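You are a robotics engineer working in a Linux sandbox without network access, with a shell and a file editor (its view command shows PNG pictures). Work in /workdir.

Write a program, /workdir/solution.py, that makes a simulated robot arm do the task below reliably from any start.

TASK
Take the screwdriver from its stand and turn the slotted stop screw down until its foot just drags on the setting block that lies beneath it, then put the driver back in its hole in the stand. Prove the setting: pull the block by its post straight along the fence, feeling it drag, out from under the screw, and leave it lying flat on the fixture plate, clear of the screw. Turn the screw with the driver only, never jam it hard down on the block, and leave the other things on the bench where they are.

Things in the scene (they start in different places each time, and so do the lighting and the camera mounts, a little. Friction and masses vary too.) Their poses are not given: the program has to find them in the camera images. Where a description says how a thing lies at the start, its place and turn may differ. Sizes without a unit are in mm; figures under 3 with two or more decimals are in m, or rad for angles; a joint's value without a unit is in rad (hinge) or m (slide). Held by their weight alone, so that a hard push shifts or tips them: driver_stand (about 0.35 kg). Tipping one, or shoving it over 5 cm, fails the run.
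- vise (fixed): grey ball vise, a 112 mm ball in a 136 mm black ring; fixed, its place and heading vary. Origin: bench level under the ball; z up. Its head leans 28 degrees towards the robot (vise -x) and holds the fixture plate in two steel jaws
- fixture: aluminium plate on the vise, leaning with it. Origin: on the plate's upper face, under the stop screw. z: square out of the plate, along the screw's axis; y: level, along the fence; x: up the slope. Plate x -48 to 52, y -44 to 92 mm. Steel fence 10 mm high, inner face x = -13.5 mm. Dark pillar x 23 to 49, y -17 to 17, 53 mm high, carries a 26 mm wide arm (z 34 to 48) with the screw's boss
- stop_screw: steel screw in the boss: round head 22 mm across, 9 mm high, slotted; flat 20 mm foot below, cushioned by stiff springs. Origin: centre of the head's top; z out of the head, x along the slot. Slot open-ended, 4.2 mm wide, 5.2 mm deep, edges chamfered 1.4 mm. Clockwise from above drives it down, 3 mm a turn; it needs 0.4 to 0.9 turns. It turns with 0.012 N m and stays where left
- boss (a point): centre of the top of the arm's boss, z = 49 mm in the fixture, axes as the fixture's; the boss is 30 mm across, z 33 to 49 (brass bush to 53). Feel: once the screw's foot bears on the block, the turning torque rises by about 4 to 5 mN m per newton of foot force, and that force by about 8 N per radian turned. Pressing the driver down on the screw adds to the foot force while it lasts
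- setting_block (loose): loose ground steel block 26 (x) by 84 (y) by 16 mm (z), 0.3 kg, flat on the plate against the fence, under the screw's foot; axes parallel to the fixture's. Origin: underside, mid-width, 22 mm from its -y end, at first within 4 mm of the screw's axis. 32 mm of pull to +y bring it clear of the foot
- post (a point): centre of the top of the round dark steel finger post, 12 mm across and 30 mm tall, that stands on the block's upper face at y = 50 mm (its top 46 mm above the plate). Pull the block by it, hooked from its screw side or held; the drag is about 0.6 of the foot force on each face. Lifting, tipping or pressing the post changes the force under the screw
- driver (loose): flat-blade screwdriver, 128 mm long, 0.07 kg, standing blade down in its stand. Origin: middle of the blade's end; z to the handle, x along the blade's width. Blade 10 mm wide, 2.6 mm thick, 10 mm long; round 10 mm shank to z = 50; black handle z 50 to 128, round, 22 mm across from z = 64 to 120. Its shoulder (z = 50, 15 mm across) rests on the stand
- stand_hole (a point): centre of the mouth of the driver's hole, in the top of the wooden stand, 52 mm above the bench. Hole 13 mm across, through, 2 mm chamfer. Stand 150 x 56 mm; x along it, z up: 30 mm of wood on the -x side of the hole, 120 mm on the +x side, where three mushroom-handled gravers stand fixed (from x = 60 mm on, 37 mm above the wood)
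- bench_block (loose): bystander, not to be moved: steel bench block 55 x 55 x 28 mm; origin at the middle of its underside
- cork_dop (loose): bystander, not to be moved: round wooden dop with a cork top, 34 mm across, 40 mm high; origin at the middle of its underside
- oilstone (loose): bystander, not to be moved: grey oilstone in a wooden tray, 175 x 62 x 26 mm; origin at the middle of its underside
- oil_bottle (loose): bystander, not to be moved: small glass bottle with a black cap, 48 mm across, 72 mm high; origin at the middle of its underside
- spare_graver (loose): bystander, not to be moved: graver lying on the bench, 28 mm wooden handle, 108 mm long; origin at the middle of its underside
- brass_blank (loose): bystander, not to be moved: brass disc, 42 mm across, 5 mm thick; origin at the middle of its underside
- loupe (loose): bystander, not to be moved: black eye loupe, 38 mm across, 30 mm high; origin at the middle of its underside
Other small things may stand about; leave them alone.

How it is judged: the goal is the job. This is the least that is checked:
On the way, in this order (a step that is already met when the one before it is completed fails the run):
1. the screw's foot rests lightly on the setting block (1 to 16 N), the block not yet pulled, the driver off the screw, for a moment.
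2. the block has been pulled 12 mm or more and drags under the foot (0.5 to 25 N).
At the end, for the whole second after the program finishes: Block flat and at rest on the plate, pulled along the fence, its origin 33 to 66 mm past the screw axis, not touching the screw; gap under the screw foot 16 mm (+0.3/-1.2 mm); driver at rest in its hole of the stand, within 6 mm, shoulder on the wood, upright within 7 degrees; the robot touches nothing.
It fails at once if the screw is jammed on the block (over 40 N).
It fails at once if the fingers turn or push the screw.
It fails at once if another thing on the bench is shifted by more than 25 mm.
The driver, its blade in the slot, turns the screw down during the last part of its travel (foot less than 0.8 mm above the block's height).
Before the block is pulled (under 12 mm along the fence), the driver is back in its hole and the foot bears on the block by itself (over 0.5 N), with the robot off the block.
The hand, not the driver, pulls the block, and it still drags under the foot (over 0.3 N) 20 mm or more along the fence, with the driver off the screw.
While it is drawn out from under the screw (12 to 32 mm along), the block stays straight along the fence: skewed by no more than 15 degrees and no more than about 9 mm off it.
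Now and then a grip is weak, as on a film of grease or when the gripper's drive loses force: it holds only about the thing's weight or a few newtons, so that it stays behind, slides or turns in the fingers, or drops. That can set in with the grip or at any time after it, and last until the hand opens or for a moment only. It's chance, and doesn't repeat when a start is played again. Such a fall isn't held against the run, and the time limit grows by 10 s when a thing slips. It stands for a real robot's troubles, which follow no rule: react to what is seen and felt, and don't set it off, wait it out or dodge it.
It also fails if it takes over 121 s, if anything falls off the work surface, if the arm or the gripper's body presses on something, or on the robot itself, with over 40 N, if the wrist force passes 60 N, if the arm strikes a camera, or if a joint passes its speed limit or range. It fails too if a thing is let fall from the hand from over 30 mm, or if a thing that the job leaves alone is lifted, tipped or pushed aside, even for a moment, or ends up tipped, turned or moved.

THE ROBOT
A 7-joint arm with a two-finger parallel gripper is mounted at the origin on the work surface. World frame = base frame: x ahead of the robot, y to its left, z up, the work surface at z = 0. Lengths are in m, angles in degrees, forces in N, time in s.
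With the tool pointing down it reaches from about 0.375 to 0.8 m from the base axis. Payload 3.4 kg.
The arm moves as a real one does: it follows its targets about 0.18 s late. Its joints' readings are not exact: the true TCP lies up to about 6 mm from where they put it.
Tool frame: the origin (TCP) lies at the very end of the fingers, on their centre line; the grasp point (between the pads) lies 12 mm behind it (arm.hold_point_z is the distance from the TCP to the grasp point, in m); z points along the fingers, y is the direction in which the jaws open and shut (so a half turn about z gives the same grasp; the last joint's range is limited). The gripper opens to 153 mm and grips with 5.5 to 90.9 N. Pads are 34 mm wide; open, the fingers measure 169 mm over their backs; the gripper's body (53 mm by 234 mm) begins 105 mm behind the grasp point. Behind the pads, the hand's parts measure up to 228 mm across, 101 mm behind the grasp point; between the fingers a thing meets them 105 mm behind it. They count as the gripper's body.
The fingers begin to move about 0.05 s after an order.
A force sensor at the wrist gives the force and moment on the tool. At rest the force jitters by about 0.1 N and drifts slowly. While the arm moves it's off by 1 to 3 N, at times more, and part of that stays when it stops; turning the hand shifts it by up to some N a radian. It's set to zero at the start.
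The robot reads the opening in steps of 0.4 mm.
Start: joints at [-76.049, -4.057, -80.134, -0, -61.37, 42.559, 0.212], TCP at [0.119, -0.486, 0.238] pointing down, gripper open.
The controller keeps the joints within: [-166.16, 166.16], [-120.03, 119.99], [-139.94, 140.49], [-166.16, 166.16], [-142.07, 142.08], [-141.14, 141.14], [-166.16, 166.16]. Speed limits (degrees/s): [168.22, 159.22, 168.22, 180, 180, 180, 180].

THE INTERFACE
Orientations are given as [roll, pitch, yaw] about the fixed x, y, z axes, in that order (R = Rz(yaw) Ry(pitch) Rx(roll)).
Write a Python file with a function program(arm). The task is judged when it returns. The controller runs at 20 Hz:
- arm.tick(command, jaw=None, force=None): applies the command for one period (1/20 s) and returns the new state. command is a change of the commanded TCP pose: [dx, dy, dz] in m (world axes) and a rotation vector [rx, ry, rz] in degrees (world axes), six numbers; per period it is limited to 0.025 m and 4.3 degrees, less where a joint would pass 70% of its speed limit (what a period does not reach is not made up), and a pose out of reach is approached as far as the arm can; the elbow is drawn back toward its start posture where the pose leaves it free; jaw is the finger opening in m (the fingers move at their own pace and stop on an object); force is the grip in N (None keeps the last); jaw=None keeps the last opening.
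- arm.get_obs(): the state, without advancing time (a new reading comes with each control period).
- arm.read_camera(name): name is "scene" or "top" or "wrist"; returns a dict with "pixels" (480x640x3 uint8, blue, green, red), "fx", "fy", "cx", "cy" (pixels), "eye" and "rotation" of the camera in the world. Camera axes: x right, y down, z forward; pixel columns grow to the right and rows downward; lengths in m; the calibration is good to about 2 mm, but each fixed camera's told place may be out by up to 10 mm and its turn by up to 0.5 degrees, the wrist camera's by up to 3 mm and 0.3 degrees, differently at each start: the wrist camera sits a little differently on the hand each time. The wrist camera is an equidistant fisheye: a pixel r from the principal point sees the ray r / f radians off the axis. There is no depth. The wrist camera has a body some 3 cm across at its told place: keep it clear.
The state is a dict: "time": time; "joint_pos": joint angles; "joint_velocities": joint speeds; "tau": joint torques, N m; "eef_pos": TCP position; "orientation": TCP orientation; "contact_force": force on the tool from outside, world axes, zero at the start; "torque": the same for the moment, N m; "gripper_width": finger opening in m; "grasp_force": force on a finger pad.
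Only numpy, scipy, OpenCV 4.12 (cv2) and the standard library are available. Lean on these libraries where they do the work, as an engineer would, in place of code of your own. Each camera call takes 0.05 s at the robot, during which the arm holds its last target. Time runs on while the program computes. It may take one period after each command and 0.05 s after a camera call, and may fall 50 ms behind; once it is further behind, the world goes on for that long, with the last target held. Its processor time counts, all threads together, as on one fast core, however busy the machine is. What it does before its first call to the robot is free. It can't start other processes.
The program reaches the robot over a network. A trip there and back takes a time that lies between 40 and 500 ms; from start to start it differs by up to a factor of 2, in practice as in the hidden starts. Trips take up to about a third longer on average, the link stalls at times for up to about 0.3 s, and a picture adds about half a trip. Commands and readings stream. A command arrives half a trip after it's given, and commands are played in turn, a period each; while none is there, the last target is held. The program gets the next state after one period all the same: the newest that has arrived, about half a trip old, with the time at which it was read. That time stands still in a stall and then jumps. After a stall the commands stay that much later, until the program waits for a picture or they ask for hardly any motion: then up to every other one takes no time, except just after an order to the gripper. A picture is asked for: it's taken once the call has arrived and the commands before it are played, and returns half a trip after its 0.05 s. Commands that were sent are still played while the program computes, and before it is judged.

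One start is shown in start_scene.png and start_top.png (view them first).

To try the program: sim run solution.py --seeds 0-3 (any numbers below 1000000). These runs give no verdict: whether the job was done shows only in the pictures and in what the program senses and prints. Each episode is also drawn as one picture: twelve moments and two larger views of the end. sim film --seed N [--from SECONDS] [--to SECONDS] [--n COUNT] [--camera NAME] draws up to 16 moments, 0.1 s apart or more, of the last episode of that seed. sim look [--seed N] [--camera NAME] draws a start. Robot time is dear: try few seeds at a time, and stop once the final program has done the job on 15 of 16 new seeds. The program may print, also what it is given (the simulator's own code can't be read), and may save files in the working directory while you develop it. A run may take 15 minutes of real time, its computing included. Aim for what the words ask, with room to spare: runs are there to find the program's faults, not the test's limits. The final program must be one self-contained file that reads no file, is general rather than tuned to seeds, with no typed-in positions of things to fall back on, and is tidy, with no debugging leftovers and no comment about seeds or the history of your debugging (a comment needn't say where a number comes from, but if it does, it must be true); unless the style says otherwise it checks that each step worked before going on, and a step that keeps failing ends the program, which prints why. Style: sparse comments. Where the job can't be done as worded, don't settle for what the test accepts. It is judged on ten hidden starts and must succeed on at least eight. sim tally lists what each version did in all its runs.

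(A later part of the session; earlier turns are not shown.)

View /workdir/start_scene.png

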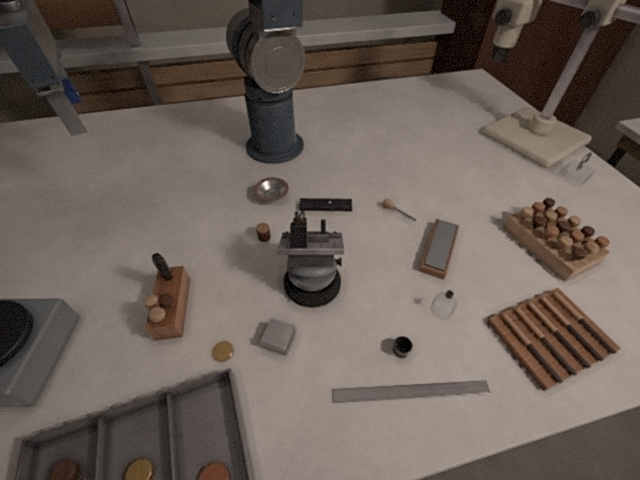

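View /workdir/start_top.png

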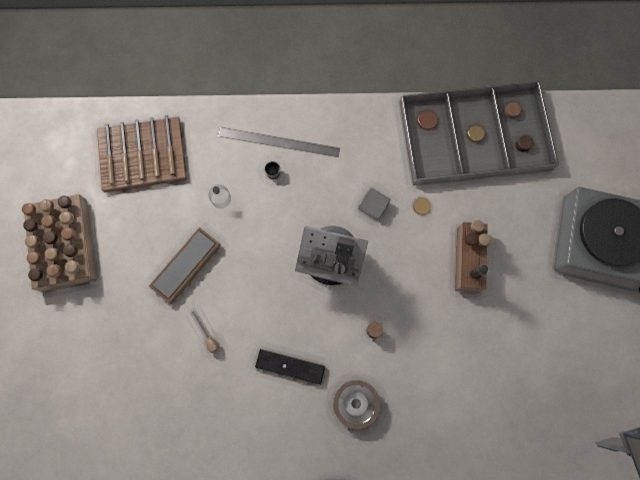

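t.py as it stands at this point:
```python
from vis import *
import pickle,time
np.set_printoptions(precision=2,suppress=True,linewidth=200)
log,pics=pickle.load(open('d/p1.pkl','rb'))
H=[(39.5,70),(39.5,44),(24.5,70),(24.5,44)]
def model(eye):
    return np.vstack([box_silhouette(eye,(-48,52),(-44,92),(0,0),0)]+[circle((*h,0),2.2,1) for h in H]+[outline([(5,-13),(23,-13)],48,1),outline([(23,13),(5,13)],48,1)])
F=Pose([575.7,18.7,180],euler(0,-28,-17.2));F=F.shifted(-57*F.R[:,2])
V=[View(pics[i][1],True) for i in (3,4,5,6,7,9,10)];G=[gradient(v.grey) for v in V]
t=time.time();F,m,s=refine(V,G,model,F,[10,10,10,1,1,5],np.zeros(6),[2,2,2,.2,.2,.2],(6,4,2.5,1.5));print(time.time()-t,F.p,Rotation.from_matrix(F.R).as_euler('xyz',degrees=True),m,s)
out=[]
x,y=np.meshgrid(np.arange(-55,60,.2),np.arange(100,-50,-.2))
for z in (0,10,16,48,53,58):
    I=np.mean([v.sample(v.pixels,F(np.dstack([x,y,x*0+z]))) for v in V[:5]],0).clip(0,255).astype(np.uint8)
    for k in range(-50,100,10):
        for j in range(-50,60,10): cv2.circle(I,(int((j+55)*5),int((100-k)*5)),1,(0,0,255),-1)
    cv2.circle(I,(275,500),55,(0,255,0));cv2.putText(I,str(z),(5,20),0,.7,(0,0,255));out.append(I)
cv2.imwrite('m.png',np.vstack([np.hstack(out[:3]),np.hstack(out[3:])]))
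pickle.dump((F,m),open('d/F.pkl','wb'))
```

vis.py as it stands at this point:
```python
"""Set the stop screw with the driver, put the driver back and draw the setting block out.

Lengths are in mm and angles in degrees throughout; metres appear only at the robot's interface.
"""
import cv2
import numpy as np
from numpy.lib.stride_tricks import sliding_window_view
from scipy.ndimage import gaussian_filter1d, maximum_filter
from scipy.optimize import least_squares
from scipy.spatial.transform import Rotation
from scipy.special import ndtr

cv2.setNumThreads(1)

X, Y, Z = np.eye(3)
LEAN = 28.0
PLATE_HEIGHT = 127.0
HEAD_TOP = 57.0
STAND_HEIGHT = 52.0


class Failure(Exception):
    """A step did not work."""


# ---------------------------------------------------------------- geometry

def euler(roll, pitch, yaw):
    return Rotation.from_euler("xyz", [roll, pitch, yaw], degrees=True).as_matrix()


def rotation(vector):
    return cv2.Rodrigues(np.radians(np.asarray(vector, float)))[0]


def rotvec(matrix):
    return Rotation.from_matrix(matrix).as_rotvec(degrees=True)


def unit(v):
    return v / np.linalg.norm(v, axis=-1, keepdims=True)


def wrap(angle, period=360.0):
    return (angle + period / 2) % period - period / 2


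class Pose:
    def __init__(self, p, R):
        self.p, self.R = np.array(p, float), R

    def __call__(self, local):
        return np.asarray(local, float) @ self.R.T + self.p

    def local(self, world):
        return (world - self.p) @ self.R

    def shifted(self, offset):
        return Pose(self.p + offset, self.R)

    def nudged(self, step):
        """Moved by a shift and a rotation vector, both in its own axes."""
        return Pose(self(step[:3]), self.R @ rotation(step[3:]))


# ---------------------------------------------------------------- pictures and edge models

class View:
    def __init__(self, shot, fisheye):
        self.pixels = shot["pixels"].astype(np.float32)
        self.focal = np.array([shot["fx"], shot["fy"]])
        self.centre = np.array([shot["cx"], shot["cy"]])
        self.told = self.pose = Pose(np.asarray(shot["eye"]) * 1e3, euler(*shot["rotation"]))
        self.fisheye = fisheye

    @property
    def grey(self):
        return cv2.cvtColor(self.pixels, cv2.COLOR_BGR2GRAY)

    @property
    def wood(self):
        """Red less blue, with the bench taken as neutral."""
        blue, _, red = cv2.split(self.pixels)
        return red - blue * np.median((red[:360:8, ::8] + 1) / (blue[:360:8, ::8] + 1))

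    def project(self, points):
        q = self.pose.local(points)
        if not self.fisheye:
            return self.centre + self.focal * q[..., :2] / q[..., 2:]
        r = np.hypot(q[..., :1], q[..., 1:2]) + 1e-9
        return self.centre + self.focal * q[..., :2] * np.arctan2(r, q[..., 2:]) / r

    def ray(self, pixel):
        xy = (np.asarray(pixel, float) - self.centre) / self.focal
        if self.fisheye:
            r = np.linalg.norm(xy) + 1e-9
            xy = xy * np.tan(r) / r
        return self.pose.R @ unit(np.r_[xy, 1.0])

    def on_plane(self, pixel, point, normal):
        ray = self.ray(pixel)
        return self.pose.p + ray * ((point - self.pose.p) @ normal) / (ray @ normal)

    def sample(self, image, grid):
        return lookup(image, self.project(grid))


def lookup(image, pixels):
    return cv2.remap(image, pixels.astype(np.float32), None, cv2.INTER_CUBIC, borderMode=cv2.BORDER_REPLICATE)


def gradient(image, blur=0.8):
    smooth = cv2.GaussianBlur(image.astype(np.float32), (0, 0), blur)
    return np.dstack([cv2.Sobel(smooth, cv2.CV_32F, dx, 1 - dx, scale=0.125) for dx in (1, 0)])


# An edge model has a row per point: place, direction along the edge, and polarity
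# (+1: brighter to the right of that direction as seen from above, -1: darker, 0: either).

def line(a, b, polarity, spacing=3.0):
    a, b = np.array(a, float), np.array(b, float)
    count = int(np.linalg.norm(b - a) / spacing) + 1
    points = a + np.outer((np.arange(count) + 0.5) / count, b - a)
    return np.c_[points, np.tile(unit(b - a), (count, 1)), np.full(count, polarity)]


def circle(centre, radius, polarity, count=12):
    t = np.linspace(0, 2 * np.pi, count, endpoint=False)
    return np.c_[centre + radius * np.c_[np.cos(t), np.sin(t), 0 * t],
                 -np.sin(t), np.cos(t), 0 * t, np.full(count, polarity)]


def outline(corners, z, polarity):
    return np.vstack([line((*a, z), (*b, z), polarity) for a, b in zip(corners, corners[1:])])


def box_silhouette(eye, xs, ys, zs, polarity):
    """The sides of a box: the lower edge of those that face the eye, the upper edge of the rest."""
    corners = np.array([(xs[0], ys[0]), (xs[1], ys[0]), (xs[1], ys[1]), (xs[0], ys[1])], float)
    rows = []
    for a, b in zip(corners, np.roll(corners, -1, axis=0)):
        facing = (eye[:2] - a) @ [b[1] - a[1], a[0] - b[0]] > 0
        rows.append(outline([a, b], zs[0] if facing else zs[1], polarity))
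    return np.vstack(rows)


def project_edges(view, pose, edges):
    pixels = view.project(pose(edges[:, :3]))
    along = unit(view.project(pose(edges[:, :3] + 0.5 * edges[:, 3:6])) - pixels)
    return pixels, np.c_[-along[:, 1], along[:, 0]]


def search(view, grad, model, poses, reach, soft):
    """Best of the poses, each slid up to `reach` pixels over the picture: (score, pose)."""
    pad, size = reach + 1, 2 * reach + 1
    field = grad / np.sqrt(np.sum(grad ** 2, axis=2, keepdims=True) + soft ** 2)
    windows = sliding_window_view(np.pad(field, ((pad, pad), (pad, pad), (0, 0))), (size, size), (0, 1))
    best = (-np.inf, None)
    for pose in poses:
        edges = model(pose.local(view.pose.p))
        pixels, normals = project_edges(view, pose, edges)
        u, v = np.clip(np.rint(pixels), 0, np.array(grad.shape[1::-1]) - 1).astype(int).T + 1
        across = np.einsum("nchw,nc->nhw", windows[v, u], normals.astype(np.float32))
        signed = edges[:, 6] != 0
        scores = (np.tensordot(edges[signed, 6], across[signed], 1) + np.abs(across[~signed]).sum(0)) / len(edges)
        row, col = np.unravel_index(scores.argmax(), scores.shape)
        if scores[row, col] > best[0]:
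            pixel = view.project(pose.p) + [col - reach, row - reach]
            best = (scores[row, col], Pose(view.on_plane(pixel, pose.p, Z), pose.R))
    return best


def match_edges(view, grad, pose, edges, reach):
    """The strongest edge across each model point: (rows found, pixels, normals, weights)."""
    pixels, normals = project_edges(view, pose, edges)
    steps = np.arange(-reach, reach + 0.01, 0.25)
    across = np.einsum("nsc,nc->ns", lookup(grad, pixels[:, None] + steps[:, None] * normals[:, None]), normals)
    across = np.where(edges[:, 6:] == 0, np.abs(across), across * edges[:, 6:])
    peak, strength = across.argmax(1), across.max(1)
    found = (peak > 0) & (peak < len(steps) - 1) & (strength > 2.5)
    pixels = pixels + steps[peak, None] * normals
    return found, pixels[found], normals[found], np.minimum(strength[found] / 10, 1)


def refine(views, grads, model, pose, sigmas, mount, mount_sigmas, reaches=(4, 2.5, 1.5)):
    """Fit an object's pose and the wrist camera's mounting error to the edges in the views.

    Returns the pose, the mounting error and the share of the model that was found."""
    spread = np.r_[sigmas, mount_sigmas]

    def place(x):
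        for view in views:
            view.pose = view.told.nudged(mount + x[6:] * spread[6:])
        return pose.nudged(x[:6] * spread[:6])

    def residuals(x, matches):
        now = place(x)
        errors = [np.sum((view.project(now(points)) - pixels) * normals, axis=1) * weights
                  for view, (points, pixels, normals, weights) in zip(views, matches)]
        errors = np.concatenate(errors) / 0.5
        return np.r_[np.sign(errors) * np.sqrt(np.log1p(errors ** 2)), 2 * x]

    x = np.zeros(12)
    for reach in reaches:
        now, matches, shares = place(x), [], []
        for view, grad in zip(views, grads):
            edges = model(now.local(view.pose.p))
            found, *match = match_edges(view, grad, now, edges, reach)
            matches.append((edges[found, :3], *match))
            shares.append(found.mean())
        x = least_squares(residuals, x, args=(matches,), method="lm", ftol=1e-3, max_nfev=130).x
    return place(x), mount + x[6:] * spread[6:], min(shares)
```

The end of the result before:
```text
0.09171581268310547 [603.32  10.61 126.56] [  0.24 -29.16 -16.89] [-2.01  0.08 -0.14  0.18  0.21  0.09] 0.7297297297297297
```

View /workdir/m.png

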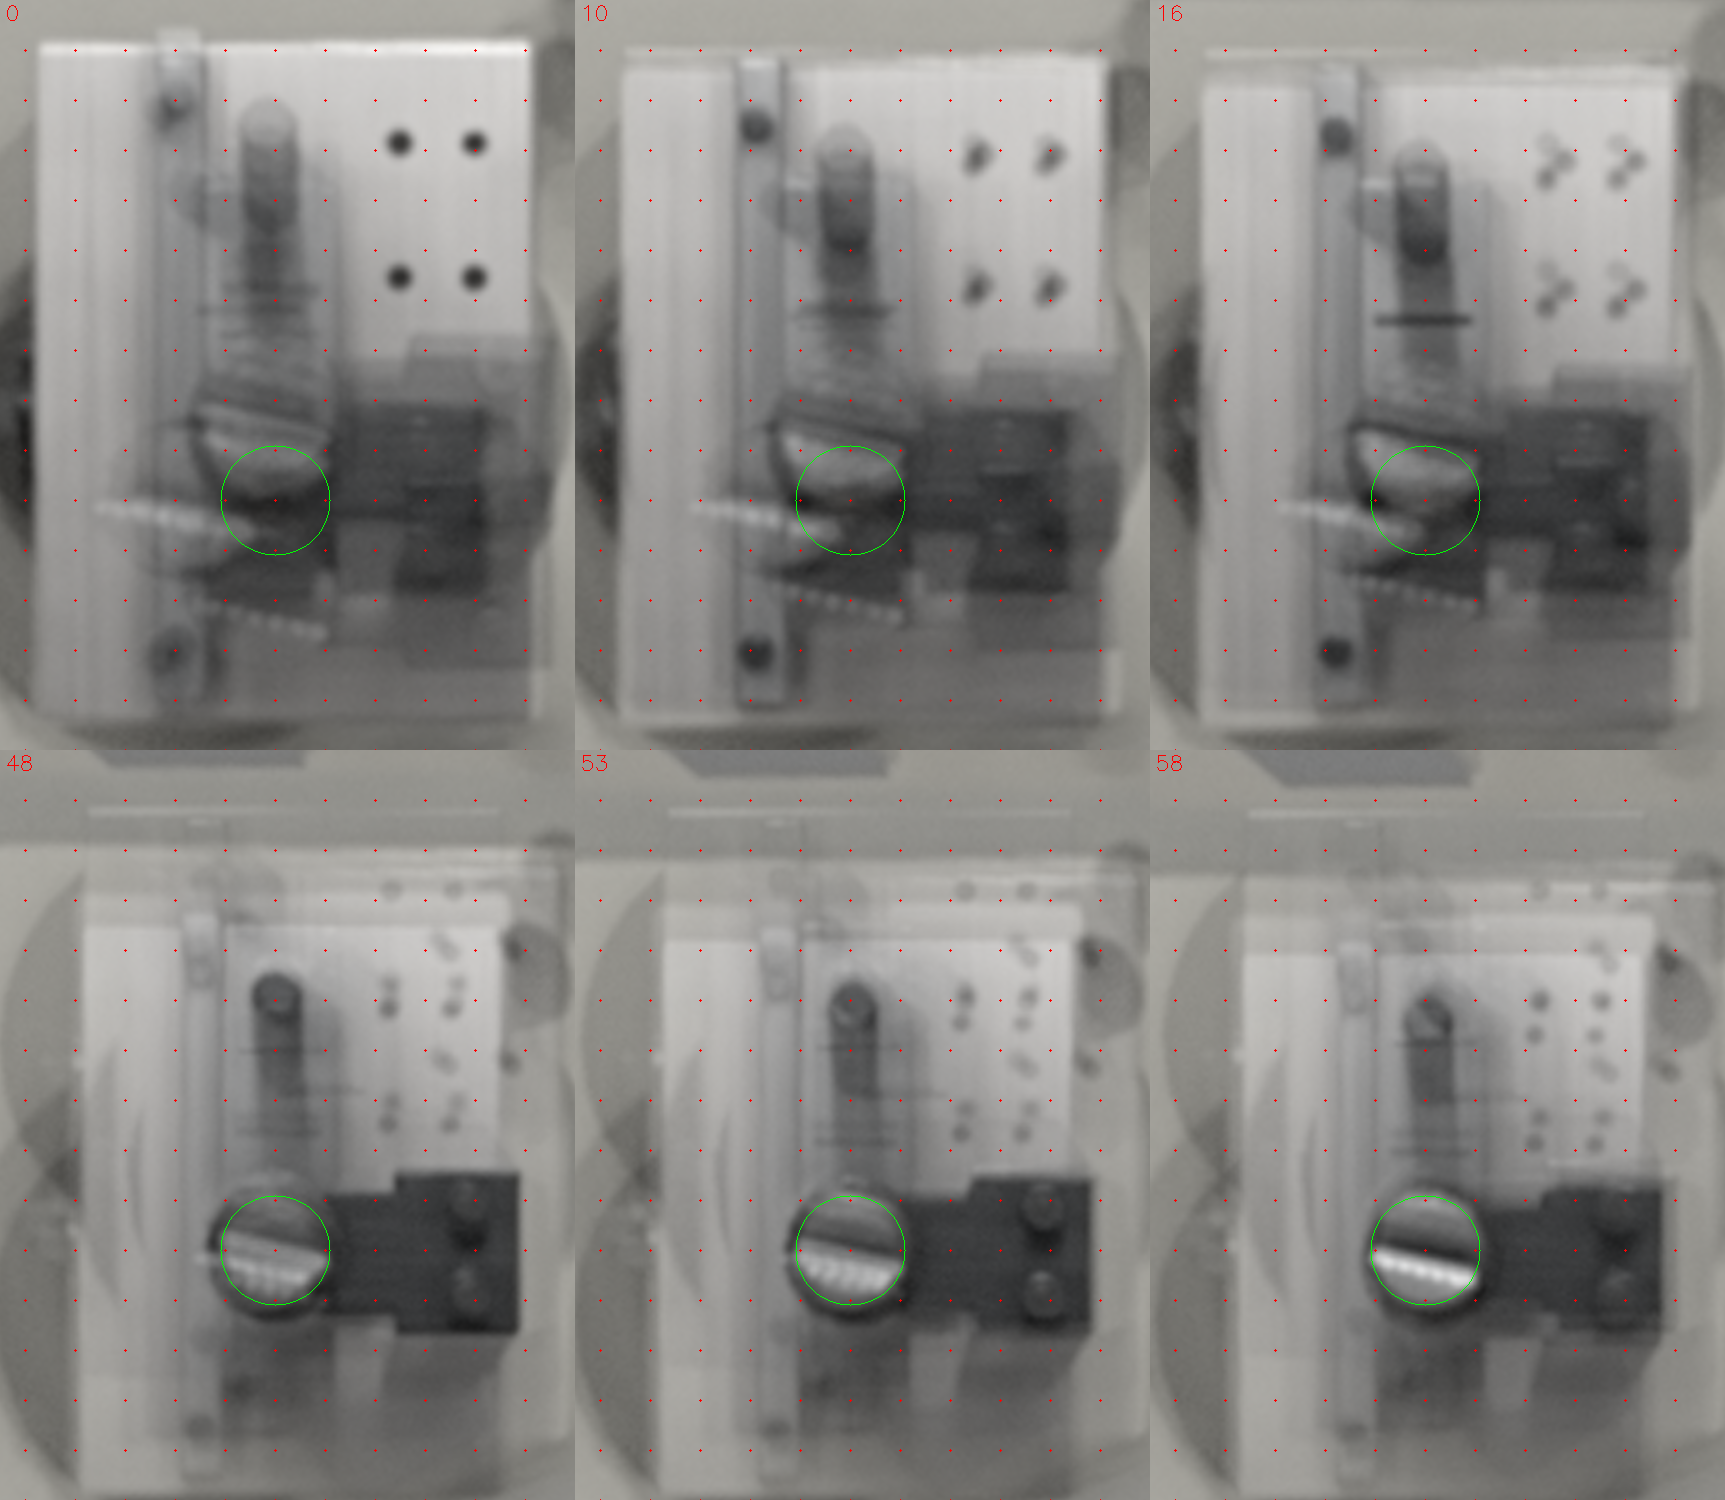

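```bash
cd /workdir; cat > t.py <<'E'
from vis import *
import pickle,time
np.set_printoptions(precision=2,suppress=True,linewidth=200)
pics=pickle.load(open('d/p1.pkl','rb'))[1];p2=pickle.load(open('d/p2.pkl','rb'))[1]
F0,m0=pickle.load(open('d/F.pkl','rb'))
names='hx1 hx2 hy1 hy2 hr fx fy1 fy2 fz fr pw px0 px1 pz aw hz hr inset'.split()
g0=np.array([25,40,45,72,2.4,-18.5,-30,75,12,3.3,16,24,49,48,12,58,11,0.])
def L(a,b,pol,n): 
    a,b=np.array(a,float),np.array(b,float);return line(a,b,pol,np.linalg.norm(b-a)/(n-.5))
def model(g):
    hx1,hx2,hy1,hy2,hr,fx,fy1,fy2,fz,fr,pw,px0,px1,pz,aw,hz,Hr,i=g
    c=[(-48+i,-44+i,0),(52-i,-44+i,0),(52-i,92-i,0),(-48+i,92-i,0)]
    return np.vstack([L(c[k],c[(k+1)%4],0,25) for k in range(4)]+[circle((x,y,0),hr,1) for x in(hx1,hx2) for y in (hy1,hy2)]+[circle((fx,y,fz),fr,1) for y in (fy1,fy2)]
     +[L((px0+1,-pw,pz),(px1-1,-pw,pz),1,9),L((px1,-pw+1,pz),(px1,pw-1,pz),1,11),L((px1-1,pw,pz),(px0+1,pw,pz),1,9),L((10,-aw,pz),(22,-aw,pz),1,5),L((22,aw,pz),(10,aw,pz),1,5),L((px0,15.5,pz),(px0,13,pz),1,2),L((px0,-13,pz),(px0,-15.5,pz),1,2),circle((0,0,hz),Hr,0,30)])
V=[View(pics[i][1],True) for i in (3,4,5,6,7,9,10)];G=[gradient(v.grey) for v in V]
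sp=np.r_[10,10,10,1,1,5,2,2,2,.2,.2,.2,np.ones(18)*2]
def place(x):
    for v in V:v.pose=v.told.nudged(x[6:12]*sp[6:12])
    return F0.nudged(x[:6]*sp[:6]),model(g0+x[12:]*sp[12:])
x=np.zeros(30);x[6:12]=m0/sp[6:12]
for reach in (3,2,2,1.5,1.5):
    F,E=place(x);M=[match_edges(v,g,F,E,reach) for v,g in zip(V,G)]
    def res(x):
        F,E=place(x);e=np.concatenate([np.sum((v.project(F(E[f,:3]))-p)*n,1)*w for v,(f,p,n,w) in zip(V,M)])/.5
        return np.r_[np.sign(e)*np.sqrt(np.log1p(e*e)),x]
    r=least_squares(res,x,method='lm');x=r.x
F,E=place(x);print(F.p,Rotation.from_matrix(F.R).as_euler('xyz',degrees=True),x[6:12]*sp[6:12],r.fun.std());print(list(zip(names,(g0+x[12:]*2).round(2).tolist())))
out=[]
for v in V[1:]:
    c=v.project(F([0,20,20])).astype(int);I=cv2.resize(v.pixels[c[1]-90:c[1]+90,c[0]-90:c[0]+90],None,fx=4,fy=4,interpolation=2).clip(0,255).astype(np.uint8)
    for p in v.project(F(E[:,:3])): cv2.circle(I,tuple(np.rint((p-c+90.5)*4-.5).astype(int).tolist()),1,(0,0,255),-1)
    out.append(I)
cv2.imwrite('m.png',np.vstack([np.hstack(out[:3]),np.hstack(out[3:])]))
E
python3 t.py
```

View /workdir/m.png

```text
[603.29  10.38 126.38] [  0.46 -28.36 -17.04] [-2.42 -0.69 -0.22  0.08  0.28  0.12] 0.604849371003344
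[('hx1', 24.86), ('hx2', 39.8), ('hy1', 44.85), ('hy2', 71.82), ('hr', 2.15), ('fx', -18.63), ('fy1', -30.38), ('fy2', 74.18), ('fz', 12.63), ('fr', 3.21), ('pw', 16.43), ('px0', 23.05), ('px1', 48.4), ('pz', 46.9), ('aw', 12.33), ('hz', 60.53), ('hr', 11.13), ('inset', 0.09)]
```

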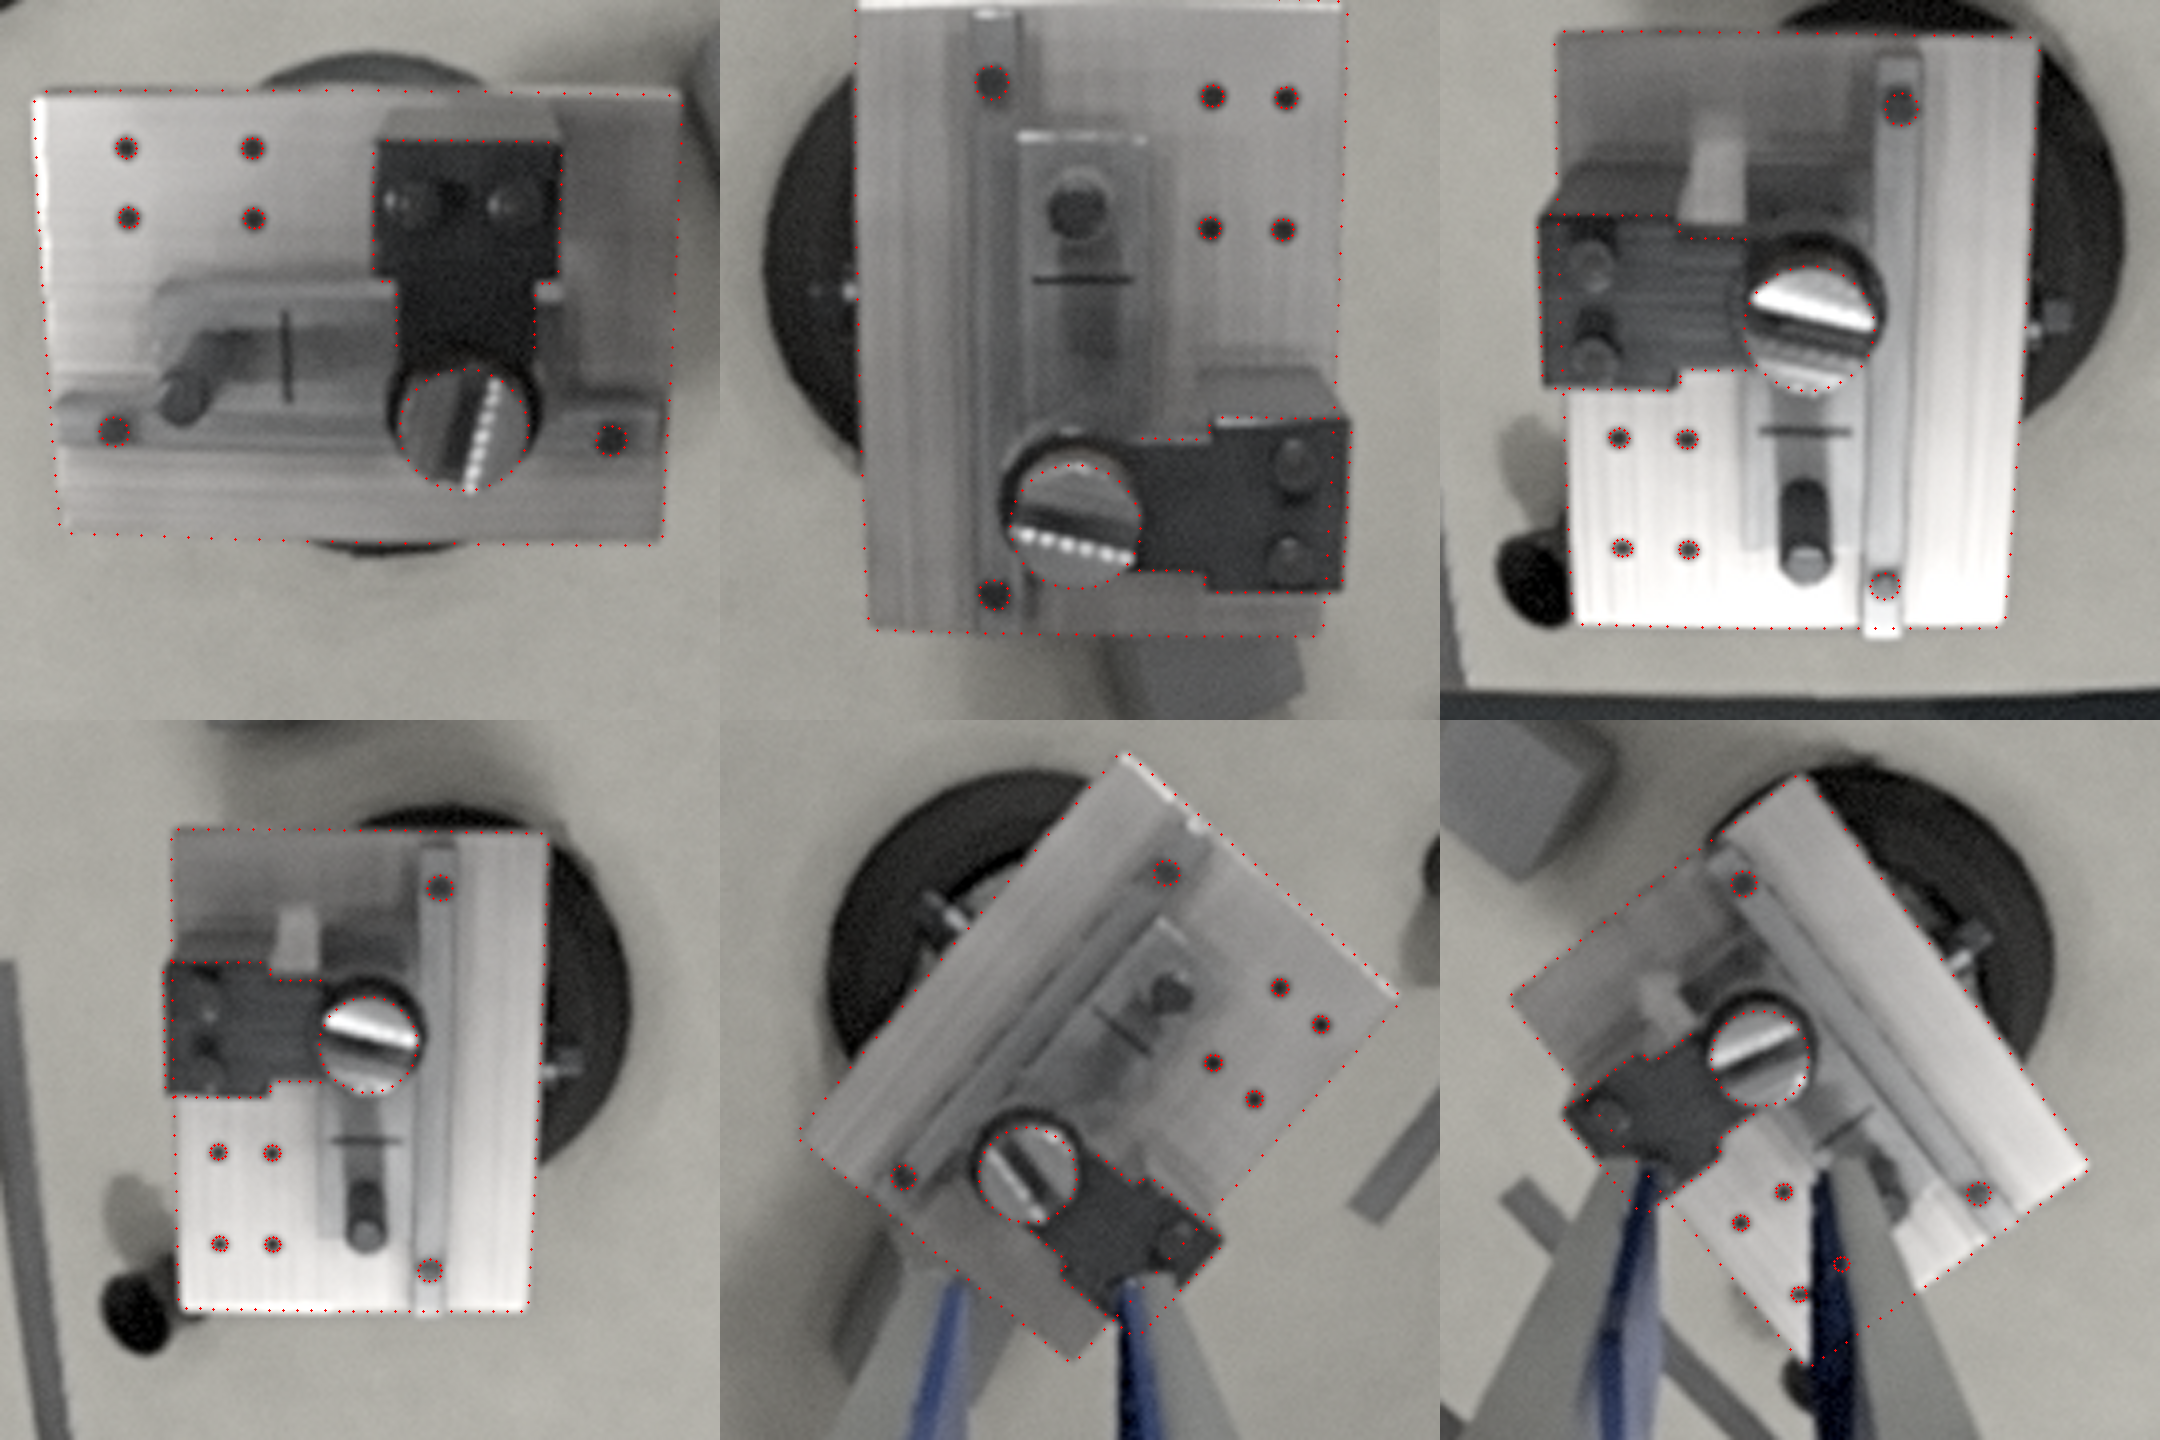

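```bash
cd /workdir; sed -i 's/^HEAD_TOP = 57.0/HEAD_TOP = 61.0/' vis.py; cat > vis2.py <<'E'


# ---------------------------------------------------------------- finding the things

FIXTURE_MARKS = np.vstack(
    [outline([(-48, -44), (52, -44), (52, 92), (-48, 92), (-48, -44)], 0, 0)[::2],
     outline([(11, -12.4), (23, -12.4), (23, -16.4), (48.4, -16.4), (48.4, 16.4), (23, 16.4), (23, 12.4),
              (11, 12.4)], 47, 1),
     circle((0, 0, HEAD_TOP - 0.5), 11, 0, 24)]
    + [circle((x, y, 0), 2.2, 1) for x in (25, 40) for y in (45, 72)]
    + [circle((-18.5, y, 12.5), 3.2, 1) for y in (-30.2, 74.2)])


def fixture_edges(eye):
    return FIXTURE_MARKS


def stand_edges(eye):
    return box_silhouette(eye, (-30, 120), (-28, 28), (-STAND_HEIGHT, 0), -1)


def fixture_pose(p, heading):
    return Pose(p, euler(0, -LEAN, heading))


def heading_of(pose):
    return np.degrees(np.arctan2(-pose.R[0, 1], pose.R[1, 1]))


def bench_map(view, image, height, step):
    """The image laid flat over the arm's reach, and the place of each of its cells."""
    x, y = np.meshgrid(np.arange(250, 900, step), np.arange(-600, 600, step), indexing="ij")
    grid = np.dstack([x, y, np.full(x.shape, height)])
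    return view.sample(image, grid), grid


def peaks(score, grid, count, size):
    reachable = np.abs(np.hypot(grid[..., 0], grid[..., 1]) - 590) < 220
    cells = np.argwhere((score == maximum_filter(score, size)) & reachable)
    return [grid[tuple(c)] for c in cells[np.argsort(-score[tuple(cells.T)])[:count]]]


def spot_fixture(top):
    """The fixture's rough pose, from the top camera."""
    darkness = np.clip(1 - top.grey / np.median(top.grey), 0, 0.4) * (top.wood < 12)
    flat, grid = bench_map(top, darkness.astype(np.float32), PLATE_HEIGHT, 5)
    blob = cv2.blur(flat, (21, 25)) - cv2.blur(flat, (45, 49))
    grad = gradient(top.grey)
    found = [search(top, grad, fixture_edges, [fixture_pose(p - 15 * Y, h) for h in range(-48, 49, 4)], 18, 6)
             for p in peaks(blob, grid, 3, 21)]
    return max(found, key=lambda f: f[0])


def spot_stand(top):
    """The stand's rough pose, from the top camera."""
    wood = top.wood
    flat, grid = bench_map(top, np.clip(wood / 20, 0, 1), STAND_HEIGHT, 5)
    blob = cv2.blur(flat, (11, 11)) - cv2.blur(flat, (37, 37))
    grad = gradient(wood, 1.2)
    found = [search(top, grad, stand_edges, [Pose(p - 45 * euler(0, 0, h)[:, 0], euler(0, 0, h))
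                                             for h in range(-90, 90, 5)], 28, 3)
             for p in peaks(blob, grid, 4, 21)]

    def filled(pose):
        x, y = np.meshgrid(np.arange(-25, 116, 4), np.arange(-20, 21, 4))
        return np.mean(top.sample(wood, pose(np.dstack([x, y, 0 * x]))) > 10)

    def handle_woodiness(pose):
        return top.sample(wood, pose(np.outer(np.arange(30, 78, 3), Z)[None])).mean()

    score, pose = max(((score * filled(pose), pose) for score, pose in found), key=lambda f: f[0])
    return score, min(pose, pose.nudged([90, 0, 0, 0, 0, 180]), key=handle_woodiness)


def slot_angle(views, fixture):
    """The slot's direction in the fixture, modulo a half turn, and how clear it is (0 to 1)."""
    x, y = np.meshgrid(*2 * [np.arange(-10, 10.1, 0.5)])
    inside = np.hypot(x, y) < 8
    total = 0
    for view in views:
        patch = np.sqrt(view.sample(view.grey, fixture(np.dstack([x, y, 0 * x + HEAD_TOP - 1]))).clip(0))
        g = gradient(patch, 1.0)[inside] @ [1, 1j]
        total += np.sum(g ** 2) / np.sum(np.abs(g) ** 2)
    return wrap(np.degrees(np.angle(total)) / 2 + 90, 180), abs(total) / len(views)
E
cat vis.py vis2.py > lib.py; cat > t.py <<'E'
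from lib import *
import pickle,time,glob
np.set_printoptions(precision=2,suppress=True,linewidth=200)
out=[]
for f in sorted(glob.glob('d/s_*')):
    D=pickle.load(open(f,'rb'));v=View(D['top'],False);t=time.process_time()
    a,F=spot_fixture(v);t1=time.process_time();b,S=spot_stand(v)
    print(round(a,2),F.p,heading_of(F).round(),round(b,2),S.p,heading_of(S).round(),round(t1-t,2),round(time.process_time()-t1,2))
    I=cv2.resize(D['top']['pixels'],None,fx=2,fy=2)
    for P,m in((F,fixture_edges),(S,stand_edges)):
        for p in v.project(P(m(P.local(v.pose.p))[:,:3])):cv2.circle(I,tuple((p*2+.5).astype(int).tolist()),0,(0,0,255),-1)
    cv2.circle(I,tuple((v.project(S([0,0,78]))*2+.5).astype(int).tolist()),2,(0,255,0),-1)
    out.append(I[340:720,400:1060])
out+=[out[0]*0]*2
cv2.imwrite('m.png',np.vstack([np.hstack(out[i:i+3]) for i in range(0,18,3)]))
pics=pickle.load(open('d/p1.pkl','rb'))[1];p2=pickle.load(open('d/p2.pkl','rb'))[1]
for ids in ((4,5,6),(5,6),(3,7,9)):
    V=[View(pics[i][1],True) for i in ids];G=[gradient(v.grey) for v in V]
    s,F=search(V[0],G[0],fixture_edges,[fixture_pose([610,2,127],h) for h in range(-24,-8,2)],25,6);print(s,F.p,heading_of(F))
    F,m,s=refine(V,G,fixture_edges,F,[8,8,8,.6,.6,3],np.zeros(6),[2,2,2,.2,.2,.2],(6,4,2.5,1.5));print(F([0,0,61]),Rotation.from_matrix(F.R).as_euler('xyz',degrees=True),m,s,[slot_angle([v],F) for v in V])
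    for c in (pics[0],pics[1],pics[2],p2[0],p2[1],p2[3]):
        v=View(c[1],True);v.pose=v.told.nudged(m);g=gradient(v.wood,1.)
        s0,S=search(v,g,stand_edges,[Pose([465,-262,52],euler(0,0,h)) for h in range(-36,-20,2)],25,3)
        S,_,s=refine([v],[g],stand_edges,S,[8,8,5,.1,.1,3],m,np.zeros(6));print('  ',round(s0,2),S.p,heading_of(S).round(2),s)
E
python3 t.py
```

View /workdir/m.png

```text
0.74 [605.35  93.04 127.  ] -8.0 0.68 [ 493.31 -296.11   52.  ] -15.0 0.19 0.53
0.78 [510.52 155.63 127.  ] 16.0 0.73 [ 432.5  -267.57   52.  ] -0.0 0.18 0.49
0.76 [570.03  54.2  127.  ] -16.0 0.74 [ 504.38 -233.46   52.  ] -0.0 0.18 0.49
0.81 [492.23  47.1  127.  ] -16.0 0.76 [ 447.73 -233.79   52.  ] 5.0 0.18 0.52
0.76 [614.81 157.51 127.  ] -16.0 0.67 [ 453.31 -210.84   52.  ] 20.0 0.17 0.51
0.75 [587.63  64.38 127.  ] -8.0 0.68 [ 484.37 -249.32   52.  ] -5.0 0.18 0.52
0.74 [556.06  78.62 127.  ] -16.0 0.77 [ 502.04 -275.42   52.  ] -10.0 0.17 0.49
0.77 [569.58  64.11 127.  ] 8.0 0.71 [ 475.25 -253.61   52.  ] -10.0 0.17 0.46
0.79 [587.15  71.17 127.  ] -12.0 0.75 [ 503.97 -216.33   52.  ] 10.0 0.16 0.45
0.36 [613.75 -11.11 127.  ] -20.0 0.77 [ 467.35 -266.31   52.  ] -30.0 0.17 0.5
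0.75 [537.74  12.94 127.  ] 4.0 0.7 [ 470.19 -274.1    52.  ] -0.0 0.17 0.48
0.79 [566.48  53.82 127.  ] 8.0 0.72 [ 445.98 -258.05   52.  ] -10.0 0.17 0.47
0.79 [623.57  83.86 127.  ] 12.0 0.7 [ 420.79 -278.74   52.  ] -30.0 0.17 0.51
0.75 [606.08 105.18 127.  ] -8.0 0.64 [ 527.89 -228.26   52.  ] 15.0 0.18 0.53
0.75 [600.22  -3.08 127.  ] -4.0 0.72 [ 545.81 -365.75   52.  ] 15.0 0.18 0.52
0.7 [588.02  64.81 127.  ] -12.0 0.73 [ 500. -200.   52.] -0.0 0.17 0.51
0.7797394878992207 [601.36   9.77 127.  ] -15.999999999999995
[575.66  18.22 179.9 ] [  0.43 -28.22 -16.93] [-1.77 -1.03 -0.33  0.04  0.16  0.06] 0.867579908675799 [(np.float64(-14.458081300562014), np.float64(0.9016968071853841)), (np.float64(-13.510700576946817), np.float64(0.8273700703770523)), (np.float64(-12.74053728766279), np.float64(0.9694359200448065))]
   0.83 [ 459.66 -268.82   54.13] -28.19 0.9214285714285714
   0.8 [ 459.61 -269.02   54.88] -28.15 0.85
   0.7 [ 459.57 -269.99   54.51] -28.25 0.7571428571428571
   0.78 [ 459.68 -269.05   55.  ] -28.14 0.8571428571428571
   0.75 [ 459.88 -269.06   55.84] -28.29 0.8142857142857143
   0.75 [ 459.76 -269.22   54.56] -28.08 0.7642857142857142
0.7267490558700475 [603.96   8.35 127.  ] -15.999999999999995
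[575.67  18.32 179.86] [  0.33 -28.25 -16.96] [-1.55 -0.83 -0.21  0.08  0.11  0.04] 0.8721461187214612 [(np.float64(-13.426357690435168), np.float64(0.8275122482359635)), (np.float64(-12.70765535130164), np.float64(0.9695003348094374))]
   0.83 [ 459.74 -268.77   54.  ] -28.18 0.9214285714285714
   0.8 [ 459.64 -269.01   54.77] -28.14 0.85
   0.7 [ 459.55 -269.92   54.45] -28.25 0.7571428571428571
   0.78 [ 459.68 -269.03   54.92] -28.14 0.8571428571428571
   0.75 [ 459.83 -269.07   55.77] -28.29 0.8142857142857143
   0.75 [ 459.8  -269.21   54.46] -28.08 0.7642857142857142
0.7674662470817566 [600.68  10.29 127.  ] -18.0
[575.52  18.32 179.87] [  0.48 -28.18 -17.03] [-1.3  -0.57 -0.25  0.11  0.12  0.05] 0.8721461187214612 [(np.float64(-12.001503680062683), np.float64(0.9819378640802269)), (np.float64(-13.325455402620548), np.float64(0.9717311140632396)), (np.float64(-13.161922319581777), np.float64(0.9058834674614683))]
   0.83 [ 459.62 -269.02   54.08] -28.18 0.9214285714285714
   0.8 [ 459.48 -269.23   54.83] -28.15 0.85
   0.69 [ 459.79 -270.1    54.49] -28.23 0.7571428571428571
   0.78 [ 459.53 -269.26   54.95] -28.15 0.8571428571428571
   0.75 [ 459.61 -269.26   55.8 ] -28.29 0.8142857142857143
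   0.75 [ 459.64 -269.43   54.54] -28.08 0.7642857142857142
```

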